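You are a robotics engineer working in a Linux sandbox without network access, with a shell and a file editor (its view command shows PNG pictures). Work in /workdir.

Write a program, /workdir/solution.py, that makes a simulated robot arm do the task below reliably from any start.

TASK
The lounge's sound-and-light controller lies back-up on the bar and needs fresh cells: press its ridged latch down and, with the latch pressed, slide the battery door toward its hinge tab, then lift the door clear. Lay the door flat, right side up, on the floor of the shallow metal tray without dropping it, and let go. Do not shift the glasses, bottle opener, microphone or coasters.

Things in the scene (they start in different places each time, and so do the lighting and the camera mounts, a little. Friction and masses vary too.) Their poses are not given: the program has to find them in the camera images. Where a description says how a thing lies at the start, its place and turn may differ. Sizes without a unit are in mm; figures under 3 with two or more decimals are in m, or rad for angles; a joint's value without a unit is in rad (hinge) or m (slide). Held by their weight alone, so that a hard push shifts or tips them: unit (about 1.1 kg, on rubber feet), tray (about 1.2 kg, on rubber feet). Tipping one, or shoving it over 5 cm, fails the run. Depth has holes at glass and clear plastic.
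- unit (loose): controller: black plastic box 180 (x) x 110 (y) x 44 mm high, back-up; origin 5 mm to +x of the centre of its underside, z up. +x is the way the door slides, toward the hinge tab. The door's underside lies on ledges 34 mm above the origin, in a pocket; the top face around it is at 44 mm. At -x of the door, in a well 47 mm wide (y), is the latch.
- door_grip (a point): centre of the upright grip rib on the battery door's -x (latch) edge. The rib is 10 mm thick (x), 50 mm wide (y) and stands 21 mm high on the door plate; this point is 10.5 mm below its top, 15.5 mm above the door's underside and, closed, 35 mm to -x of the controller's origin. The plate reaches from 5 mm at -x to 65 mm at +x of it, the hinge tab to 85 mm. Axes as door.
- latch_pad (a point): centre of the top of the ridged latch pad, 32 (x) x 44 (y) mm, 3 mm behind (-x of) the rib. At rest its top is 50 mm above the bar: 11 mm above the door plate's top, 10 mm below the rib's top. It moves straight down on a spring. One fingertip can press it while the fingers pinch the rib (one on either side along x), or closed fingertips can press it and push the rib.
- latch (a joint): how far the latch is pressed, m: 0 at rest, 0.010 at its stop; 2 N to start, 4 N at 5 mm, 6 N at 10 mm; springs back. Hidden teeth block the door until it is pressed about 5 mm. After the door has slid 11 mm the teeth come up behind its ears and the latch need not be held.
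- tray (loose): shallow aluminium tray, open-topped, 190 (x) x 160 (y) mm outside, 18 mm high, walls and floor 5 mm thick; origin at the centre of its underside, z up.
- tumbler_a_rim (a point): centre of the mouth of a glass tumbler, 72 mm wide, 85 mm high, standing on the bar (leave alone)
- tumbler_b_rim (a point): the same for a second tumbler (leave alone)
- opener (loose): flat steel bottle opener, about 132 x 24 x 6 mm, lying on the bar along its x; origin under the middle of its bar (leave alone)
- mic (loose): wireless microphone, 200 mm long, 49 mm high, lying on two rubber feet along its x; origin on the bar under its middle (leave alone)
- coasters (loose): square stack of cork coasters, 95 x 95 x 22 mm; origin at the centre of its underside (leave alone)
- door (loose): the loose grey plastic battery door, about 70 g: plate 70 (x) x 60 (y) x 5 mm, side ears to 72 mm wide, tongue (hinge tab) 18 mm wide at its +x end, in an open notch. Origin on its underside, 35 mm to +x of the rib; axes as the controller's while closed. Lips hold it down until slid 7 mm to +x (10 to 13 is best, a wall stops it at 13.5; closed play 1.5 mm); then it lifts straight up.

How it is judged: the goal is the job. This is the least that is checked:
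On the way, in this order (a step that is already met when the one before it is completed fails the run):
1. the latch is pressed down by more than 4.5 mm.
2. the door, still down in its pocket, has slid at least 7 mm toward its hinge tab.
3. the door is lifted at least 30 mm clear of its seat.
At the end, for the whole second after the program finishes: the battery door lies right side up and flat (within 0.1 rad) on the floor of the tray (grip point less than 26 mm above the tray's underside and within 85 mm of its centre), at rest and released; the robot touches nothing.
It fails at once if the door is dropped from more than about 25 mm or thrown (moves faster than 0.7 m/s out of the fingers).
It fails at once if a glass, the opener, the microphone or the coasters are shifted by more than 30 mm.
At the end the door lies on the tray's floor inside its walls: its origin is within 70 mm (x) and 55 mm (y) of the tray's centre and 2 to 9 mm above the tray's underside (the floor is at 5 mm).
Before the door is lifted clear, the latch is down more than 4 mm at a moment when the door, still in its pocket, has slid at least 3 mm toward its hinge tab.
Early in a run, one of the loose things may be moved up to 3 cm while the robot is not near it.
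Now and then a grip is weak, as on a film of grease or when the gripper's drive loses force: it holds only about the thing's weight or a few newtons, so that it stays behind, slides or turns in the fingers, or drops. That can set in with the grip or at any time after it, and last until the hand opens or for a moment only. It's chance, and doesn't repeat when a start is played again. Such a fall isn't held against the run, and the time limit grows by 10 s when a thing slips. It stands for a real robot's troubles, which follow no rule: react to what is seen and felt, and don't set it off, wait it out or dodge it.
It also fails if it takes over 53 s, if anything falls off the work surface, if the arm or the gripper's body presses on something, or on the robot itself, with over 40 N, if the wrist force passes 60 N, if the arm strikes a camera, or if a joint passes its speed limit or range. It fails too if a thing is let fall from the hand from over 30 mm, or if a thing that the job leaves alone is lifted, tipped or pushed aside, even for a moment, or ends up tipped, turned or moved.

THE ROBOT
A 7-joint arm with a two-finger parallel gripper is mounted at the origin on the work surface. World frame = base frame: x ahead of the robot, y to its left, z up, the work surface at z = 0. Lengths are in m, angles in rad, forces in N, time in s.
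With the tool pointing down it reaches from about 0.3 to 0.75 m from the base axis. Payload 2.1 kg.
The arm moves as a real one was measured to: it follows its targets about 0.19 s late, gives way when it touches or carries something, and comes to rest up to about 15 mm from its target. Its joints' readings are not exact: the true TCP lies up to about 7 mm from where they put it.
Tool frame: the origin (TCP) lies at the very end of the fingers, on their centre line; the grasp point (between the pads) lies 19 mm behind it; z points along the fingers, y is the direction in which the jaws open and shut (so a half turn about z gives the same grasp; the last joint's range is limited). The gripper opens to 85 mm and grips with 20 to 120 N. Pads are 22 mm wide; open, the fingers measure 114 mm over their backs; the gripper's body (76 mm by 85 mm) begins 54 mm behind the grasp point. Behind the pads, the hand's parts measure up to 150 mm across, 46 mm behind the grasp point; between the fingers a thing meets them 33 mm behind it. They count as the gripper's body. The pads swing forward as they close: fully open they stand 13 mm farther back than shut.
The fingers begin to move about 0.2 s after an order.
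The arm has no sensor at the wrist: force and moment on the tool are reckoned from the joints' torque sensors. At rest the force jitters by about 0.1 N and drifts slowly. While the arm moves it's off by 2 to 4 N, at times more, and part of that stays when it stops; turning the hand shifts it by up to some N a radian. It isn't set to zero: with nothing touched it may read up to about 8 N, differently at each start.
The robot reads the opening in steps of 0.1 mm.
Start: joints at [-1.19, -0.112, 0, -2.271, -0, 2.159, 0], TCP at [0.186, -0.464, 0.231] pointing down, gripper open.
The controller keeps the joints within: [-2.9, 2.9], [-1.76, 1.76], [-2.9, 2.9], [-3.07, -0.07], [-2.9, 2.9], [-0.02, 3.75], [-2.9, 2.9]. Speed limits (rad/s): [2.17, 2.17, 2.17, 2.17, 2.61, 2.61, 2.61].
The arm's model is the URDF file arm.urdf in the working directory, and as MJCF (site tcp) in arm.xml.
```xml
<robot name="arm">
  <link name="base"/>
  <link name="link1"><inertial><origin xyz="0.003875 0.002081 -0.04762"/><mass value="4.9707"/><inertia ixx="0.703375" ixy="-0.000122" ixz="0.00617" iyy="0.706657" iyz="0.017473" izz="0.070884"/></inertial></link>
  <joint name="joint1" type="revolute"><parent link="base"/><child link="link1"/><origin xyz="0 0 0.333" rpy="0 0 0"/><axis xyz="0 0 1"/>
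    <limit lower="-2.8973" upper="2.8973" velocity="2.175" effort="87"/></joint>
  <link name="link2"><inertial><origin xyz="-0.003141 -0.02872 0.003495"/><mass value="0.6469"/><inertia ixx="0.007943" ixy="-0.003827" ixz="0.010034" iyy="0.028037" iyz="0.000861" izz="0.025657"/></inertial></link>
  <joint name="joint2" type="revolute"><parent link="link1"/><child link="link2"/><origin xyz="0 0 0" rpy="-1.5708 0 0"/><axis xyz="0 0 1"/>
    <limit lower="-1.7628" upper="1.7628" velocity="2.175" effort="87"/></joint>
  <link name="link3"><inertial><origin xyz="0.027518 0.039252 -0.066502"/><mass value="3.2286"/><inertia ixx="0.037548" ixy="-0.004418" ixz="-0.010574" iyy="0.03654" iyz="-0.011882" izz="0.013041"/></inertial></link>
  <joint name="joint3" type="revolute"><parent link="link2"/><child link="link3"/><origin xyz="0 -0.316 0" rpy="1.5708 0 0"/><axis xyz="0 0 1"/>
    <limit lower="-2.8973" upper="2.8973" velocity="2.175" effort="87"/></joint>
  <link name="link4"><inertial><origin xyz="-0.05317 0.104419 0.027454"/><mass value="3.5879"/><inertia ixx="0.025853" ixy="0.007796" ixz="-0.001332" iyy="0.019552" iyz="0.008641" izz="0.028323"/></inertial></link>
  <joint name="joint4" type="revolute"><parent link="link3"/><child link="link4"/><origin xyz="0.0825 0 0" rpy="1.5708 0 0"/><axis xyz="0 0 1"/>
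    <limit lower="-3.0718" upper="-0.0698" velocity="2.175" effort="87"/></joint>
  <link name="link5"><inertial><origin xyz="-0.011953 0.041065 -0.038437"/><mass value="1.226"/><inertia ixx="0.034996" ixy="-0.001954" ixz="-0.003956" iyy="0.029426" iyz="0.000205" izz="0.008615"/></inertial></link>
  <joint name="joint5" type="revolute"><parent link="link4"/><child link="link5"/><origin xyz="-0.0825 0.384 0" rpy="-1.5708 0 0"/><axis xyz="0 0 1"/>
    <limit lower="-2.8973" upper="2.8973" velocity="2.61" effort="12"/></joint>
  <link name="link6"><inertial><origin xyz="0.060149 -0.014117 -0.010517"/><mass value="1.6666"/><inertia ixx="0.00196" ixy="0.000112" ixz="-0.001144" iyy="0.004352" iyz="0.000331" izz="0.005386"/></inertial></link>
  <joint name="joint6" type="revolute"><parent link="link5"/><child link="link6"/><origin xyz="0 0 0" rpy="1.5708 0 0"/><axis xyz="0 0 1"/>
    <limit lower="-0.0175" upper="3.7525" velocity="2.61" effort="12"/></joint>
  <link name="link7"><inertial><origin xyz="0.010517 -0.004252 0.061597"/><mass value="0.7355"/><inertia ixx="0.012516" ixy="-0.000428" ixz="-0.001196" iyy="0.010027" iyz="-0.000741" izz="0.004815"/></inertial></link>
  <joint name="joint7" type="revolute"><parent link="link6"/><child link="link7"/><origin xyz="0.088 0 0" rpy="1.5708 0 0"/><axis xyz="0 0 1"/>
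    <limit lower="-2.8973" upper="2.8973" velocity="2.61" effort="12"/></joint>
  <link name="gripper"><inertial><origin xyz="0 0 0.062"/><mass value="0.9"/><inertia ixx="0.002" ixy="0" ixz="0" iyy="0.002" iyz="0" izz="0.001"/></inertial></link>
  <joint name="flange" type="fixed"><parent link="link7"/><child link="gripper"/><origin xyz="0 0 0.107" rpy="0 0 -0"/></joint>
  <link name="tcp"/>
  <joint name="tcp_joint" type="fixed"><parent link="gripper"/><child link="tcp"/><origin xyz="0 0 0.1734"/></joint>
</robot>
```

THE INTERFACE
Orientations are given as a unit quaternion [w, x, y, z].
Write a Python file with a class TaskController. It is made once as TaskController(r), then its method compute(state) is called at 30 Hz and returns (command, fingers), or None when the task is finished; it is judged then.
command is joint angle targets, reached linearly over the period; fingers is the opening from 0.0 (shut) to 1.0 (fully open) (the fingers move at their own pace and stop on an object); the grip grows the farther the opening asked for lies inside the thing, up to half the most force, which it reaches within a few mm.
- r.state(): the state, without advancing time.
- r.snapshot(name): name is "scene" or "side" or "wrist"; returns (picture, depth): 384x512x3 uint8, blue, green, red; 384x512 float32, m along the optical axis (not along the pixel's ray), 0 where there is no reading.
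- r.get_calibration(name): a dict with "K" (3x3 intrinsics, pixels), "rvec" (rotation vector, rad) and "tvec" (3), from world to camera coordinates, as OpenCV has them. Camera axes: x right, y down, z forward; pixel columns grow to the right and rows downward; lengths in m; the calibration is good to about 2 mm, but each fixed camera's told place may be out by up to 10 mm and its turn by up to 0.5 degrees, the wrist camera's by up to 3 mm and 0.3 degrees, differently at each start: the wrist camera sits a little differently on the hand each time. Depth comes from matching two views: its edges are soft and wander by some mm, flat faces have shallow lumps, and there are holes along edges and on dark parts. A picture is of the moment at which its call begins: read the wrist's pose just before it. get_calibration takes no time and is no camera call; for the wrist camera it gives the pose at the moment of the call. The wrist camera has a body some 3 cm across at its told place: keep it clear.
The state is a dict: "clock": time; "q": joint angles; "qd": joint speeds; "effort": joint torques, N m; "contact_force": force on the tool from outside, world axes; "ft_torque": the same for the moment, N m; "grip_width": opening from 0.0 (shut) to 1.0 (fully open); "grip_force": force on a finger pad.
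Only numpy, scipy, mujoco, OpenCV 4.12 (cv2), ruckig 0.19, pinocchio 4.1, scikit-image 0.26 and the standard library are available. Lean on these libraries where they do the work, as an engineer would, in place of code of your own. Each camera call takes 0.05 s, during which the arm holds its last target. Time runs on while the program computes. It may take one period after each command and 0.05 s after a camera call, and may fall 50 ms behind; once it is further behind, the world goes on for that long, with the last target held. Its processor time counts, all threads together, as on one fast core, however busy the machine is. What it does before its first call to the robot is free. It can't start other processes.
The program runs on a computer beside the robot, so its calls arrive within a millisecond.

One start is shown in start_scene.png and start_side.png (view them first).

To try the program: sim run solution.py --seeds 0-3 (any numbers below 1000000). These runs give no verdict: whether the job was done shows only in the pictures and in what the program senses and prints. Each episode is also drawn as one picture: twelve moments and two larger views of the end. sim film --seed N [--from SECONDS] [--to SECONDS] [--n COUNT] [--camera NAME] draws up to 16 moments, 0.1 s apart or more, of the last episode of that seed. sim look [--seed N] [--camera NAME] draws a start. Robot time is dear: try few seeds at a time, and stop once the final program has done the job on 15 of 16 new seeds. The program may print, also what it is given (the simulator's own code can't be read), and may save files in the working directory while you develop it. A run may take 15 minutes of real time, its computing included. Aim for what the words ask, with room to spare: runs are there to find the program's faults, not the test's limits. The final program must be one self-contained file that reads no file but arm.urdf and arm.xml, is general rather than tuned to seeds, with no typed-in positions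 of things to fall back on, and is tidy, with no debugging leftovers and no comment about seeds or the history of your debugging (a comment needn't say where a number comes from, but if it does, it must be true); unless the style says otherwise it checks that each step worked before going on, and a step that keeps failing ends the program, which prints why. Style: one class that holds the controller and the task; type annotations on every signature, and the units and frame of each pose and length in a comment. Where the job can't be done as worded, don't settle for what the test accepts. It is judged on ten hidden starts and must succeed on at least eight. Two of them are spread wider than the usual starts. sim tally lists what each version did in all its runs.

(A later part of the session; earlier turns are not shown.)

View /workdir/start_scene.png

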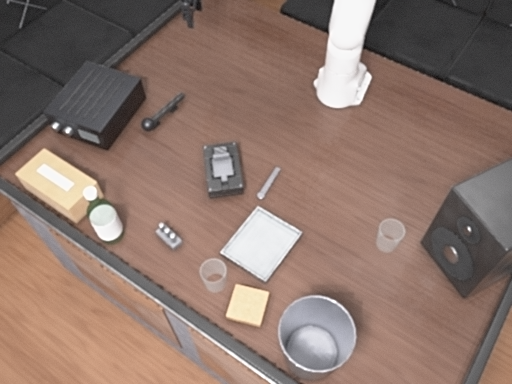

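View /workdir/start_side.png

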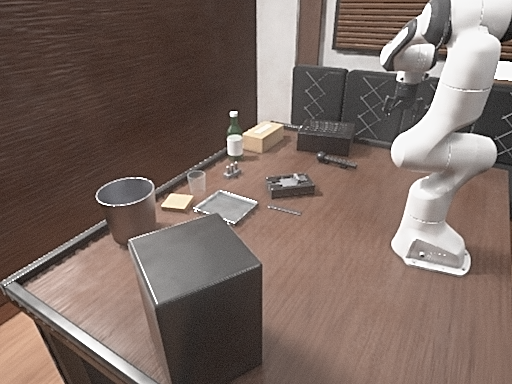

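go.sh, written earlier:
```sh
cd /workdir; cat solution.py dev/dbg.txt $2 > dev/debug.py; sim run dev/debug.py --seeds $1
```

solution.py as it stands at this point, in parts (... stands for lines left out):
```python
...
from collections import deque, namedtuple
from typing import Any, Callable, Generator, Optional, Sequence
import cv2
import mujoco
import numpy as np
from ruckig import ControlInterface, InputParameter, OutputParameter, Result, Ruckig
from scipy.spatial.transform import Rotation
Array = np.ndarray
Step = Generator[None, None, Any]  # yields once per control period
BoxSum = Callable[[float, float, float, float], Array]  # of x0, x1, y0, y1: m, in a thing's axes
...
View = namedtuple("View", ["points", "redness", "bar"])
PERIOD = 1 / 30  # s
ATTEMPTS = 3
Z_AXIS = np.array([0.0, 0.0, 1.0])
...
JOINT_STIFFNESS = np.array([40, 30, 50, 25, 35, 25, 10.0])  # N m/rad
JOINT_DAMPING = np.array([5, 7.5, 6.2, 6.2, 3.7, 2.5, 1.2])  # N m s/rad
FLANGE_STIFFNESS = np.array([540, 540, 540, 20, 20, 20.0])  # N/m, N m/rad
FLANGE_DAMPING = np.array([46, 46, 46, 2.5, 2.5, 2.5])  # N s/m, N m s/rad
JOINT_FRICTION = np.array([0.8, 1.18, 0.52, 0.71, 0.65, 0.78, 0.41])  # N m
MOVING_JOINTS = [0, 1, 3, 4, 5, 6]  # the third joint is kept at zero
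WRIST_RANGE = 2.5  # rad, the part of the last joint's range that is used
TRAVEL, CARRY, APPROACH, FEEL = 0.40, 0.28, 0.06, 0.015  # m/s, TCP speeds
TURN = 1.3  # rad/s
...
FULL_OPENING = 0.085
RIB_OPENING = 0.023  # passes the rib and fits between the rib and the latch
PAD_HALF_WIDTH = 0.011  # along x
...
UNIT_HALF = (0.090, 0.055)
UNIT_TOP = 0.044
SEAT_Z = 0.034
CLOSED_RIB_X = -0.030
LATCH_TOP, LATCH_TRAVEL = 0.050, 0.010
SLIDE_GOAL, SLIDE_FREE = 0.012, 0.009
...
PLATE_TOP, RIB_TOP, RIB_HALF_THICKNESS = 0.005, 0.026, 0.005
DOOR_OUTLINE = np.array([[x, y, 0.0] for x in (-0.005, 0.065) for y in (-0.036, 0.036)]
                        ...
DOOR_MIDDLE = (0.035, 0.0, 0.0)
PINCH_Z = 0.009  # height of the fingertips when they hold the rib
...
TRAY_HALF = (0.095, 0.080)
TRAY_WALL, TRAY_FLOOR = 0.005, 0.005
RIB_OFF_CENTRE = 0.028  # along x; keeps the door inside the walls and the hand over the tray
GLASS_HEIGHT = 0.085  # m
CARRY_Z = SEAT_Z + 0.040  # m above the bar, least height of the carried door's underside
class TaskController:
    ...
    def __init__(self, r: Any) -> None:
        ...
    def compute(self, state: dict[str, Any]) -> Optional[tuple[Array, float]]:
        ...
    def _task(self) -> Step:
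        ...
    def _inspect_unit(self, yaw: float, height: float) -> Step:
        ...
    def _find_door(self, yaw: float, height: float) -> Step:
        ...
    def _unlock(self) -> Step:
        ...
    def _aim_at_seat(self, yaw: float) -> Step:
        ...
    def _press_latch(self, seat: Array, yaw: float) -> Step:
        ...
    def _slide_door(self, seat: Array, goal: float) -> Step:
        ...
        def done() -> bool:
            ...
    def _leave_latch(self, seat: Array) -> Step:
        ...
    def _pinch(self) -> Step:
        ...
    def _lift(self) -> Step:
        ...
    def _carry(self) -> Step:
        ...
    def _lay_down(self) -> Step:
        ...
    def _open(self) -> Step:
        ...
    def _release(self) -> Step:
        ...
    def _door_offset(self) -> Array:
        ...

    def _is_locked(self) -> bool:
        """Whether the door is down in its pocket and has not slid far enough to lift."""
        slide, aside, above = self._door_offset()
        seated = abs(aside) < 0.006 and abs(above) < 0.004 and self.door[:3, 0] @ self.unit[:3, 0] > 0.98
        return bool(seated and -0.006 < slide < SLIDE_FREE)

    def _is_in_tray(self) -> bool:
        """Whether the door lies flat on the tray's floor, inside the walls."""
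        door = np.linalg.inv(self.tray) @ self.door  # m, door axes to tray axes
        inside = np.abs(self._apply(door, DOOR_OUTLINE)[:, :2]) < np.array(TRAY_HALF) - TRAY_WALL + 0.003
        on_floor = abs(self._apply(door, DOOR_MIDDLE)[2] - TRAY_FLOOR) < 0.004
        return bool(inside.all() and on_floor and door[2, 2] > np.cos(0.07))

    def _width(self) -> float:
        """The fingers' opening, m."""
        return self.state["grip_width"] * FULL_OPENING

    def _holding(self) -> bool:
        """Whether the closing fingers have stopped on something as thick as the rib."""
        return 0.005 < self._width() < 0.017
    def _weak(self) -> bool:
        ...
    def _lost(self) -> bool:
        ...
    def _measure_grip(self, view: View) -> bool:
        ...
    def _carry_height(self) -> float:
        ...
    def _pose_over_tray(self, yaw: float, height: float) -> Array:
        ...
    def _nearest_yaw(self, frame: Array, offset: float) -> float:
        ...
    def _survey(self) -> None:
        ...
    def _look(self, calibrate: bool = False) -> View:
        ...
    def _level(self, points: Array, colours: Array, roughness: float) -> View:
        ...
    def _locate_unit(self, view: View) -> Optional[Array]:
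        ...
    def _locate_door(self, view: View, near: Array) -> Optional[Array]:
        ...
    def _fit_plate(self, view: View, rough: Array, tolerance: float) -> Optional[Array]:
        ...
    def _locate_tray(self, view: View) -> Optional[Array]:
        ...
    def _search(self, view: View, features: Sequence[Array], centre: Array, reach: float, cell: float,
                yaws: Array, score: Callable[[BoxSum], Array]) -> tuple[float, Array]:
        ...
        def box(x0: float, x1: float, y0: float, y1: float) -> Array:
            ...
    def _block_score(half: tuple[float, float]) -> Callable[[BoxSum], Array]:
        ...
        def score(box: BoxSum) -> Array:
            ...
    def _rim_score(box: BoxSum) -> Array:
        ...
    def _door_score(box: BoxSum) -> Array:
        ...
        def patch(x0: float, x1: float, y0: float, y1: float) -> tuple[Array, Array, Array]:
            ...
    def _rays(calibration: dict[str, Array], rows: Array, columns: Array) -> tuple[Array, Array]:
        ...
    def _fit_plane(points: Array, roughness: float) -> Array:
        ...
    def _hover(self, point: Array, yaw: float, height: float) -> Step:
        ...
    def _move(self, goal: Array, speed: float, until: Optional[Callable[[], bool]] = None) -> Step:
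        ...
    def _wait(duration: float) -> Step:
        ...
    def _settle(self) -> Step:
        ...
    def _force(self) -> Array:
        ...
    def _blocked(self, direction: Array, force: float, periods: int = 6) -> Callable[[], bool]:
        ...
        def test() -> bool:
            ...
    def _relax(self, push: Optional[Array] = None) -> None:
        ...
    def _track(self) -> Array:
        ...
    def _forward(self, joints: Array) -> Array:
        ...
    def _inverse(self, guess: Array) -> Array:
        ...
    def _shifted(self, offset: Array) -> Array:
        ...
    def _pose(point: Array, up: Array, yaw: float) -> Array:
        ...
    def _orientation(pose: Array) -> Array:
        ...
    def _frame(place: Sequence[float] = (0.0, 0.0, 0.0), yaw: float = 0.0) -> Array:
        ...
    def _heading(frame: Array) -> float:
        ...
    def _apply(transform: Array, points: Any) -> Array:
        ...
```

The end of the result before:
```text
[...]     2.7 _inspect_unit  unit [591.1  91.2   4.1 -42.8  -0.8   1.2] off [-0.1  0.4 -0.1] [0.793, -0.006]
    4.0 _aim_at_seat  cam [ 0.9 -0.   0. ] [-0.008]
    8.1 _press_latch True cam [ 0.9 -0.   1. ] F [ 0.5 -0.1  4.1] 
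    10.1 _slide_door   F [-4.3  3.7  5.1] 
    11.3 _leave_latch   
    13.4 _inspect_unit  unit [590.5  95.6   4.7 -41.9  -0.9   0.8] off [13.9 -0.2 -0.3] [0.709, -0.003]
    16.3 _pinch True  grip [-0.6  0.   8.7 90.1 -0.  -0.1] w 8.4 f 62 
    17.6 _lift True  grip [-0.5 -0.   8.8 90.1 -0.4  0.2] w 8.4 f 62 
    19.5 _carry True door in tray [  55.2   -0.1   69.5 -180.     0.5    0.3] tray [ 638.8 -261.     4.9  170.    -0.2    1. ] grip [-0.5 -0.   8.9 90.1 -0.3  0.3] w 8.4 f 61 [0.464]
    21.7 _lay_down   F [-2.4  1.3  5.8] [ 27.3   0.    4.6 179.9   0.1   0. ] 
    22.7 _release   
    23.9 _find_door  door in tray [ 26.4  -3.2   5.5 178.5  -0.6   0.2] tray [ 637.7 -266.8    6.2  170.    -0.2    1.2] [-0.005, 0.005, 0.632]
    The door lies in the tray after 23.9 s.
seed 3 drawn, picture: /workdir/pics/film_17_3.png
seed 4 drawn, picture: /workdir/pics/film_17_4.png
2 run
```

```bash
cd /workdir; sed -i 's/.0101\/.085/.0115\/.085/' dev/drop.txt; bash dev/go.sh 3-7 dev/drop.txt | grep -vE "_aim_at|_press_l|_leave|_slide_d"
```

```text
seed 3: ran (37.46 s, 0.16 s of it while the program computed)
  peaks (forces smoothed over 0.04 s; joint_speed as a share of its limit): {'wrist_N': 12.93, 'joint_speed': 0.49}
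  printed:
    id 541_-242 [ 541.3 -242.3    0.     5.     0.     0. ] [522.3 183.9   0.  170.    0.    0. ]
    2.1 _inspect_unit  unit [ 542.6 -249.3    5.7    9.1   -0.2    1.4] off [0.1 0.4 0.7] [0.788, -0.004]
    13.0 _inspect_unit  unit [ 540.6 -245.6    1.8    9.3    0.     1.3] off [13.  -0.2  0.1] [0.712, -0.003]
    16.7 _pinch True  grip [ -0.4   0.   10.  -89.9   0.1  -0.1] w 8.4 f 62 
    17.9 _lift True  grip [ -0.4   0.    9.3 -89.9   0.4  -0.2] w 8.4 f 61 
    The door has slipped from the fingers.
    19.8 _carry False door in tray [ -21.5  202.6   75.4 -171.1    0.    -1. ] tray [522.3 183.9   0.  170.    0.    0. ] grip [ -0.4   0.    9.3 -89.9   0.4  -0.2] w 0.0 f 0 
    20.9 _release   
    23.4 _find_door  door in tray [ -29.1  297.     0.1 -158.2   -0.    -0.3] tray [553.2 170.8  -2.2 167.5  -0.4   1.3] [-0.01, -0.01, 0.311, 0.227]
    The door does not lie flat in the tray yet.
    24.9 _find_door  door in tray [ -26.2  293.6   -2.8 -158.8   -0.5   -0.1] tray [553.2 170.8  -2.2 167.5  -0.4   1.3] [-0.005, 0.245, 0.0]
    28.5 _pinch True  grip [ -0.3   0.    9.3 -90.    0.   -0.1] w 8.4 f 62 
    30.0 _lift True  grip [ -0.3  -0.    8.8 -90.    0.3   0.2] w 8.4 f 62 
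    31.8 _carry True door in tray [ 28.9   5.2  68.8 177.4  -0.3  -0.2] tray [554.7 179.8   2.7 170.   -0.8   0.7] grip [ -0.4  -0.    8.9 -90.    0.5   0.2] w 8.4 f 62 [0.493]
    33.9 _lay_down   F [0.1 1.  5.7] [  27.3   -0.6    5.  -180.     0.1    0.1] 
    34.8 _release   
    36.0 _find_door  door in tray [ 24.7  -2.3   5.4 179.8  -0.1  -0.1] tray [554.2 176.8   2.  170.   -0.7   1. ] [-0.003, 0.0, 0.651]
    The door lies in the tray after 36.0 s.
seed 4: ran (35.54 s, 0.16 s of it while the program computed)
  peaks (forces smoothed over 0.04 s; joint_speed as a share of its limit): {'wrist_N': 12.02, 'joint_speed': 0.52}
  printed:
    id 584_99 [584.9  99.    0.  135.    0.    0. ] [ 612.7 -253.4    0.   170.     0.     0. ]
    2.8 _inspect_unit  unit [591.4  91.4   4.1 -42.5  -0.8   1.2] off [-0.1  0.7  0. ] [0.78, -0.006]
    13.4 _inspect_unit  unit [590.8  95.8   4.6 -41.8  -0.9   0.8] off [13.7  0.1 -0.2] [0.708, -0.004]
    16.4 _pinch True  grip [-0.6  0.   8.6 90.  -0.  -0.1] w 8.4 f 62 
    17.6 _lift True  grip [-0.6 -0.   8.8 90.  -0.   0.1] w 8.4 f 62 
    The door has slipped from the fingers.
    19.6 _carry False door in tray [ 46.4 -89.4  76.1 171.8   1.   -0.6] tray [ 612.7 -253.4    0.   170.     0.     0. ] grip [-0.6 -0.   8.8 90.  -0.   0.1] w 0.0 f 0 
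    20.7 _release   
    21.9 _find_door  door in tray [  99.5 -168.     3.7  170.4   -0.3    4.9] tray [ 640.7 -267.3    8.   170.    -0.3    1.1] [-0.007, 0.051, 0.309]
    The door does not lie flat in the tray yet.
    23.2 _find_door  door in tray [  97.9 -173.4    3.9  169.2    0.4    5.3] tray [ 640.7 -267.3    8.   170.    -0.3    1.1] [-0.003, 0.053, 0.126]
    26.9 _pinch True  grip [-0.  0.  9. 90. -0.  0.] w 8.3 f 63 
    28.4 _lift True  grip [-0.  -0.  10.1 90.   0.3  0.3] w 8.3 f 62 
    29.8 _carry True door in tray [  25.3    8.2   77.1 -179.9    0.3    0.1] tray [ 638.8 -261.     4.7  170.    -0.2    1.1] grip [-0.  -0.  10.1 90.   0.4  0.4] w 8.3 f 62 [0.421]
    31.9 _lay_down   F [-1.3 -1.7  4.9] [  27.2    0.     4.7 -180.     0.1    0. ] 
    32.9 _release   
    34.1 _find_door  door in tray [ 26.1  -2.4   5.5 179.3  -0.5   0.2] tray [ 637.7 -266.8    6.2  170.    -0.2    1.2] [-0.006, 0.005, 0.616]
    The door lies in the tray after 34.1 s.
seed 5: ran (36.75 s, 0.15 s of it while the program computed)
  peaks (forces smoothed over 0.04 s; joint_speed as a share of its limit): {'wrist_N': 13.68, 'joint_speed': 0.47}
  printed:
    id 435_-267 [ 435.7 -267.9    0.   155.     0.     0. ] [524.8 247.    0.  165.    0.    0. ]
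    1.9 _inspect_unit  unit [ 438.  -265.1    2.   -21.5    0.1    1.2] off [-0.4 -0.6  0.6] [0.78, -0.007]
    12.5 _inspect_unit  unit [ 438.9 -262.4    1.9  -21.    -0.     1.1] off [13.2  0.4  0.4] [0.709, -0.003]
    15.9 _pinch True  grip [ -0.2   0.    9.4 -90.    0.   -0.1] w 8.4 f 62 
    17.2 _lift True  grip [ -0.2  -0.    8.8 -90.   -0.2  -0. ] w 8.4 f 61 
    The door has slipped from the fingers.
    19.7 _carry False door in tray [ 21.1  61.2  75.2 179.3   0.5  -1.1] tray [524.8 247.    0.  165.    0.    0. ] grip [ -0.2  -0.    8.8 -90.   -0.2  -0. ] w 0.0 f 0 
    20.8 _release   
    23.1 _find_door  door in tray [  -9.4  181.4   -0.6 -178.2    1.3   -0.7] tray [516.3 261.7   1.3 165.   -1.    1. ] [-0.009, -0.006, 0.002, 0.452]
    The door does not lie flat in the tray yet.
    24.6 _find_door  door in tray [  -2.5  178.    -2.3 -176.6   -0.2   -0.2] tray [516.3 261.7   1.3 165.   -1.    1. ] [-0.003, 0.0, 0.0]
    28.2 _pinch True  grip [  0.1   0.    9.1 -90.   -0.   -0. ] w 8.4 f 62 
    29.7 _lift True  grip [  0.1   0.    8.  -90.    0.5  -0.3] w 8.4 f 62 
    31.0 _carry True door in tray [ 26.5   3.6  71.6 180.   -0.1  -0. ] tray [514.9 268.3   3.4 165.   -1.    0.5] grip [  0.1   0.    8.1 -90.    0.6  -0.1] w 8.4 f 62 [0.467]
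    33.2 _lay_down   F [-0.5 -0.9  6.3] [ 27.   -0.1   5.2 180.    0.1   0.1] 
    34.1 _release   
    35.3 _find_door  door in tray [ 22.8  -4.1   5.4 179.3  -0.1   0.5] tray [514.1 265.4   2.6 165.   -1.    0.7] [-0.004, 0.0, 0.681]
    The door lies in the tray after 35.3 s.
seed 6: ran (23.34 s, 0.12 s of it while the program computed)
  peaks (forces smoothed over 0.04 s; joint_speed as a share of its limit): {'wrist_N': 13.5, 'joint_speed': 0.52}
  printed:
    id 474_234 [474.8 234.5   0.  165.    0.    0. ] [584.9 -62.6   0.  175.    0.    0. ]
    2.9 _inspect_unit  unit [484.1 231.6   5.7 -12.8  -1.1   0.9] off [-0.1  0.   0.3] [0.779, -0.006]
    13.8 _inspect_unit  unit [480.9 235.7   3.9 -11.7  -1.    0.4] off [13.3 -0.3  0.2] [0.692, -0.003]
    16.7 _pinch True  grip [-0.1  0.   8.6 90.  -0.1 -0.1] w 8.4 f 61 
    18.0 _lift True  grip [-0.1 -0.   8.6 90.  -0.4  0. ] w 8.4 f 61 
    The door has slipped from the fingers.
    19.8 _carry False door in tray [ 28.2   1.9  75.1 179.9   1.1  -0.3] tray [584.9 -62.6   0.  175.    0.    0. ] grip [-0.1 -0.   8.6 90.  -0.4  0. ] w 0.3 f 0 
    20.8 _release   
    21.9 _find_door  door in tray [  67.1  -22.4    5.6 -172.9   -0.4   -0.1] tray [611.7 -64.9   4.9 175.   -0.6   1. ] [-0.004, 0.015, 0.64]
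    The door lies in the tray after 21.9 s.
seed 7: ran (37.75 s, 0.13 s of it while the program computed)
  peaks (forces smoothed over 0.04 s; joint_speed as a share of its limit): {'wrist_N': 14.34, 'joint_speed': 0.47}
  printed:
    id 415_-245 [ 415.8 -245.8    0.   150.     0.     0. ] [472.5 213.5   0.   10.    0.    0. ]
    1.8 _inspect_unit  unit [ 432.3 -262.8    3.7  -27.5   -0.1    1.2] off [0.3 0.5 0.4] [0.782, -0.005]
    12.6 _inspect_unit  unit [ 430.6 -257.3    1.9  -27.6    0.     1.3] off [13.4  0.8  0.4] [0.703, -0.003]
    16.0 _pinch True  grip [ -0.1   0.    9.4 -90.   -0.   -0.1] w 8.4 f 62 
    17.3 _lift True  grip [ -0.1  -0.    8.6 -90.    0.    0.1] w 8.4 f 61 
    The door has slipped from the fingers.
    19.3 _carry False door in tray [ -73.  -184.9   75.7  -15.8   -0.1    1.2] tray [472.5 213.5   0.   10.    0.    0. ] grip [ -0.1  -0.    8.6 -90.    0.    0.1] w 0.0 f 0 
    20.4 _release   
    24.0 _find_door  door in tray [-105.5 -255.4    3.5  -35.7   -2.4   -4.1] tray [478.4 187.1  -1.8  12.5  -0.7   1.5] [-0.011, -0.004, -0.007, 0.324, 0.285]
    The door does not lie flat in the tray yet.
    25.7 _find_door  door in tray [-107.3 -246.2   -0.2  -33.3   -2.8   -4.5] tray [478.4 187.1  -1.8  12.5  -0.7   1.5] [-0.003, 0.139, 0.0]
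    29.1 _pinch True  grip [ -0.1   0.    9.  -90.1  -0.   -0. ] w 8.4 f 62 
    30.5 _lift True  grip [ -0.1   0.    8.  -90.1   0.2  -0.3] w 8.4 f 62 
    32.1 _carry True door in tray [-31.1  -8.1  69.    0.2   0.4   0.1] tray [478.6 199.5   3.1  12.5  -1.    0.6] grip [ -0.1   0.    8.1 -90.1   0.3  -0.2] w 8.4 f 62 [0.515]
    34.2 _lay_down   F [ 0.1 -0.2  4.9] [-27.8  -0.5   5.2   0.1  -0.    0. ] 
    35.1 _release   
    36.3 _find_door  door in tray [-26.2   0.6   5.5  -0.5   0.1   0.1] tray [479.3 196.5   2.2  12.5  -1.    1. ] [-0.003, 0.0, 0.638]
    The door lies in the tray after 36.3 s.
seed 3 drawn, picture: /workdir/pics/film_22_3.png
seed 4 drawn, picture: /workdir/pics/film_22_4.png
seed 5 drawn, picture: /workdir/pics/film_22_5.png
seed 6 drawn, picture: /workdir/pics/film_22_6.png
seed 7 drawn, picture: /workdir/pics/film_22_7.png
5 run
```

View /workdir/pics/film_22_7.png

```bash
cd /workdir; python - <<'E'
s=open('solution.py').read()
a=s.index("    def _is_in_tray");b=s.index("    def _width")
s=s[:a]+'''    def _is_in_tray(self) -> bool:
        """Whether the door lies flat on the tray's floor, clear of the walls."""
        door = np.linalg.inv(self.tray) @ self.door  # m, door axes to tray axes
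        reach = np.abs(self._apply(door, DOOR_OUTLINE)[:, :2]).max(axis=0)  # m
        inside = (reach < np.array(TRAY_HALF) - TRAY_WALL).all() and np.linalg.norm(door[:2, 3]) < 0.075
        on_floor = abs(self._apply(door, DOOR_MIDDLE)[2] - TRAY_FLOOR) < 0.004
        return bool(inside and on_floor and door[2, 2] > np.cos(0.06))

'''+s[b:]
open('solution.py','w').write(s)
E
cat > dev/drop.txt <<'E'

_D={'541_-242':.1,'584_99':.2,'435_-267':0.0,'474_234':.7,'415_-245':.17,'511_172':.3}
_c=TaskController.compute
def _compute(s,st):
    o=_c(s,st);k=_D.get(s.id,.1)
    if o is not None and s.tag=='_carry' and not hasattr(s,'t0'): s.t0=st['clock']+k
    if o is not None and 0<=st['clock']-getattr(s,'t0',1e9)<.25: return o[0],.0115/.085
    return o
TaskController.compute=_compute
E
bash dev/go.sh 3-7 dev/drop.txt | grep -vE "_aim_at|_press_l|_leave|_slide_d|_inspect"
```

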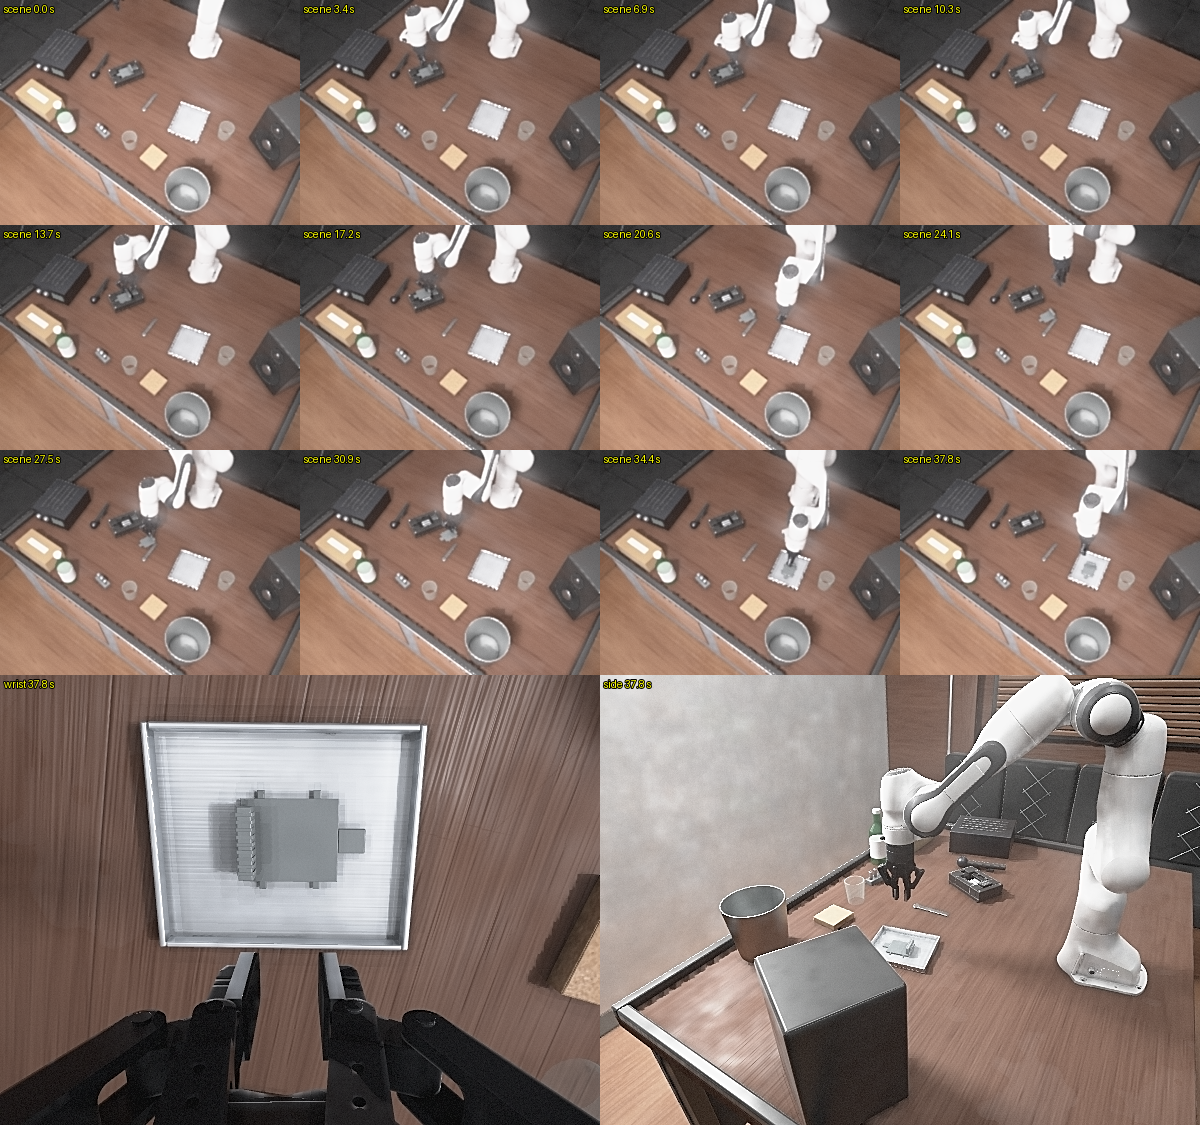

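```text
seed 3: ran (36.55 s, 0.25 s of it while the program computed)
  peaks (forces smoothed over 0.04 s; joint_speed as a share of its limit): {'wrist_N': 12.87, 'joint_speed': 0.49}
  printed:
    id 541_-242 [ 541.3 -242.3    0.     5.     0.     0. ] [522.3 183.9   0.  170.    0.    0. ]
    16.7 _pinch True  grip [ -0.3   0.    9.9 -89.9   0.1  -0.1] w 8.4 f 62 
    17.9 _lift True  grip [ -0.3  -0.    9.4 -89.9   0.4  -0. ] w 8.4 f 62 
    The door has slipped from the fingers.
    19.2 _carry False door in tray [ -63.6  366.5   75.9 -163.6    0.2   -0.9] tray [522.3 183.9   0.  170.    0.    0. ] grip [ -0.3  -0.    9.4 -89.9   0.4  -0. ] w 0.0 f 0 
    20.3 _release   
    22.8 _find_door  door in tray [ -72.4  420.2   44.7 -165.4   -0.4    8.1] tray [522.3 183.9   0.  170.    0.    0. ] [-0.003, -0.005, 0.697, 0.0]
    The door does not lie flat in the tray yet.
    24.2 _find_door  door in tray [ -70.7  413.9   42.4 -162.3   -0.3    9.7] tray [522.3 183.9   0.  170.    0.    0. ] [-0.002, 0.718, 0.0]
    27.2 _pinch True  grip [ -0.1   0.    8.9 -90.3   0.   -0. ] w 8.4 f 63 
    28.6 _lift True  grip [ -0.1  -0.    9.8 -90.3   0.3  -0. ] w 8.4 f 62 
    30.8 _carry True door in tray [  61.3    2.3   71.4 -179.8   -0.6   -0.8] tray [555.3 181.2   3.1 170.   -0.8   0.7] grip [ -0.1   0.    9.7 -90.3   0.1  -0.2] w 8.4 f 62 [0.443]
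    33.0 _lay_down   F [-0.8  0.   3.2] [  28.1   -0.2    4.6 -179.8    0.     0. ] 
    33.9 _release   
    35.1 _find_door  door in tray [ 25.3  -3.3   5.4 179.8  -0.2  -0.1] tray [554.2 175.2   2.  170.   -0.7   1. ] [-0.003, 0.0, 0.652]
    The door lies in the tray after 35.1 s.
seed 4: ran (35.13 s, 0.22 s of it while the program computed)
  peaks (forces smoothed over 0.04 s; joint_speed as a share of its limit): {'wrist_N': 11.92, 'joint_speed': 0.52}
  printed:
    id 584_99 [584.9  99.    0.  135.    0.    0. ] [ 612.7 -253.4    0.   170.     0.     0. ]
    16.4 _pinch True  grip [-0.6  0.   8.7 90.  -0.  -0.1] w 8.4 f 62 
    17.6 _lift True  grip [-0.6 -0.   9.  90.  -0.   0.1] w 8.4 f 62 
    The door has slipped from the fingers.
    19.0 _carry False door in tray [  82.1 -273.2   76.5  154.9    0.9   -0.6] tray [ 612.7 -253.4    0.   170.     0.     0. ] grip [-0.6 -0.   9.  90.  -0.   0.1] w 0.0 f 0 
    20.1 _release   
    21.3 _find_door  door in tray [  90.5 -316.1   47.9  151.5    1.    -0.7] tray [ 612.7 -253.4    0.   170.     0.     0. ] [-0.003, 0.653, 0.0]
    The door does not lie flat in the tray yet.
    22.5 _find_door  door in tray [  90.4 -318.8   48.1  150.6    0.5   -0.7] tray [ 612.7 -253.4    0.   170.     0.     0. ] [-0.004, 0.685, 0.0]
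    26.3 _pinch True  grip [ 0.3  0.   8.8 90.   0.   0. ] w 8.4 f 62 
    27.5 _lift True  grip [ 0.3 -0.   9.1 90.  -0.4  0. ] w 8.4 f 62 
    29.3 _carry True door in tray [  55.3    0.2   69.5 -179.8    0.3    0.3] tray [ 638.8 -261.     4.8  170.    -0.2    1. ] grip [ 0.3 -0.   9.  90.  -0.4  0.2] w 8.4 f 62 [0.456]
    31.5 _lay_down   F [-1.5  1.7  4.7] [  27.2    0.2    4.7 -180.     0.1   -0. ] 
    32.5 _release   
    33.7 _find_door  door in tray [ 26.5  -2.1   5.3 179.3  -0.3   0. ] tray [ 637.7 -266.8    6.2  170.    -0.2    1.2] [-0.005, 0.004, 0.618]
    The door lies in the tray after 33.7 s.
seed 5: ran (34.96 s, 0.21 s of it while the program computed)
  peaks (forces smoothed over 0.04 s; joint_speed as a share of its limit): {'wrist_N': 13.68, 'joint_speed': 0.47}
  printed:
    id 435_-267 [ 435.7 -267.9    0.   155.     0.     0. ] [524.8 247.    0.  165.    0.    0. ]
    15.9 _pinch True  grip [ -0.2   0.    9.4 -90.    0.   -0.1] w 8.4 f 62 
    17.2 _lift True  grip [ -0.2  -0.    8.8 -90.   -0.2  -0. ] w 8.4 f 61 
    The door has slipped from the fingers.
    18.4 _carry False door in tray [-29.3 485.9  76.1 173.9   0.2  -1.2] tray [524.8 247.    0.  165.    0.    0. ] grip [ -0.2  -0.    8.8 -90.   -0.2  -0. ] w 0.0 f 0 
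    19.4 _release   
    20.8 _find_door  door in tray [-32.2 507.1  42.5 172.4   4.3   8. ] tray [524.8 247.    0.  165.    0.    0. ] [-0.003, 0.719, 0.0]
    The door does not lie flat in the tray yet.
    21.9 _find_door  door in tray [-31.7 505.5  41.8 172.8   4.3   8.1] tray [524.8 247.    0.  165.    0.    0. ] [-0.002, 0.701, 0.0]
    25.3 _pinch True  grip [ -0.1   0.    9.  -90.3   0.   -0. ] w 8.4 f 62 
    26.7 _lift True  grip [ -0.2   0.    9.1 -90.3   0.2  -0.1] w 8.4 f 62 
    29.2 _carry True door in tray [   9.3   17.4   70.8 -179.7   -0.5   -0.9] tray [512.  269.1   3.  165.   -1.    0.5] grip [ -0.2   0.    9.1 -90.3   0.1  -0.1] w 8.4 f 62 [0.471]
    31.4 _lay_down   F [0.4 0.5 5.5] [  27.4   -0.8    5.6 -179.8    0.     0.1] 
    32.3 _release   
    33.5 _find_door  door in tray [  26.2   -2.1    5.1 -180.     0.2    0.2] tray [514.1 265.4   2.6 165.   -1.    0.8] [-0.004, 0.0, 0.701]
    The door lies in the tray after 33.5 s.
seed 6: ran (34.79 s, 0.21 s of it while the program computed)
  peaks (forces smoothed over 0.04 s; joint_speed as a share of its limit): {'wrist_N': 14.01, 'joint_speed': 0.52}
  printed:
    id 474_234 [474.8 234.5   0.  165.    0.    0. ] [584.9 -62.6   0.  175.    0.    0. ]
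    16.8 _pinch True  grip [-0.1  0.   8.8 90.  -0.  -0.1] w 8.4 f 61 
    18.0 _lift True  grip [-0.1 -0.   8.9 90.  -0.2 -0. ] w 8.4 f 61 
    The door has slipped from the fingers.
    19.9 _carry False door in tray [ 64.4 -88.1  77.3 178.2   1.2  -0.4] tray [584.9 -62.6   0.  175.    0.    0. ] grip [-0.1 -0.   8.9 90.  -0.2 -0. ] w 0.0 f 0 
    20.9 _release   
    22.2 _find_door  door in tray [ 105.  -124.8   -0.1  174.    -0.2   -0. ] tray [614.7 -65.1   6.5 175.   -0.7   0.9] [-0.004, 0.1, 0.387]
    The door does not lie flat in the tray yet.
    23.4 _find_door  door in tray [ 105.  -126.     0.2  174.8   -0.4    0.3] tray [614.9 -62.2   6.4 175.   -0.8   0.7] [-0.003, 0.126, 0.2]
    26.4 _pinch True  grip [-0.2  0.   9.1 90.   0.   0.1] w 8.3 f 62 
    27.9 _lift True  grip [-0.2  0.   9.6 90.  -0.1 -0.1] w 8.3 f 62 
    29.1 _carry True door in tray [  25.2    2.4   75.6 -179.9    0.3    0.1] tray [612.  -61.9   4.1 175.   -0.5   0.8] grip [-0.2  0.   9.7 90.  -0.1 -0.2] w 8.3 f 62 [0.468]
    31.2 _lay_down   F [-0.9  1.5  3.4] [  27.5   -0.4    4.9 -180.     0.     0. ] 
    32.1 _release   
    33.4 _find_door  door in tray [ 25.   -0.8   5.3 180.   -0.1   0.2] tray [611.7 -64.9   4.7 175.   -0.6   1. ] [-0.004, 0.014, 0.678]
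    The door lies in the tray after 33.4 s.
seed 7: ran (27.24 s, 0.06 s of it while the program computed)
  peaks (forces smoothed over 0.04 s; joint_speed as a share of its limit): {'wrist_N': 14.34, 'joint_speed': 0.47}
  printed:
    id 415_-245 [ 415.8 -245.8    0.   150.     0.     0. ] [472.5 213.5   0.   10.    0.    0. ]
    16.0 _pinch True  grip [ -0.1   0.    9.4 -90.   -0.   -0.1] w 8.4 f 62 
    17.3 _lift True  grip [ -0.1  -0.    8.6 -90.    0.    0.1] w 8.4 f 61 
    The door has slipped from the fingers.
    18.6 _carry False door in tray [-115.6 -367.5   75.8  -31.3    0.1    1.2] tray [472.5 213.5   0.   10.    0.    0. ] grip [ -0.1  -0.    8.6 -90.    0.    0.1] w 0.0 f 0 
    19.7 _release   
    22.2 _find_door  door in tray [-136.8 -440.    33.3  -29.   -24.3  -17.3] tray [472.5 213.5   0.   10.    0.    0. ] [-0.006, -0.004, 0.685, 0.0]
    The door does not lie flat in the tray yet.
    Stopped at 25.9 s: the door is not seen lying right side up.
seed 3 drawn, picture: /workdir/pics/film_27_3.png
seed 4 drawn, picture: /workdir/pics/film_27_4.png
seed 5 drawn, picture: /workdir/pics/film_27_5.png
seed 6 drawn, picture: /workdir/pics/film_27_6.png
seed 7 drawn, picture: /workdir/pics/film_27_7.png
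5 run
```

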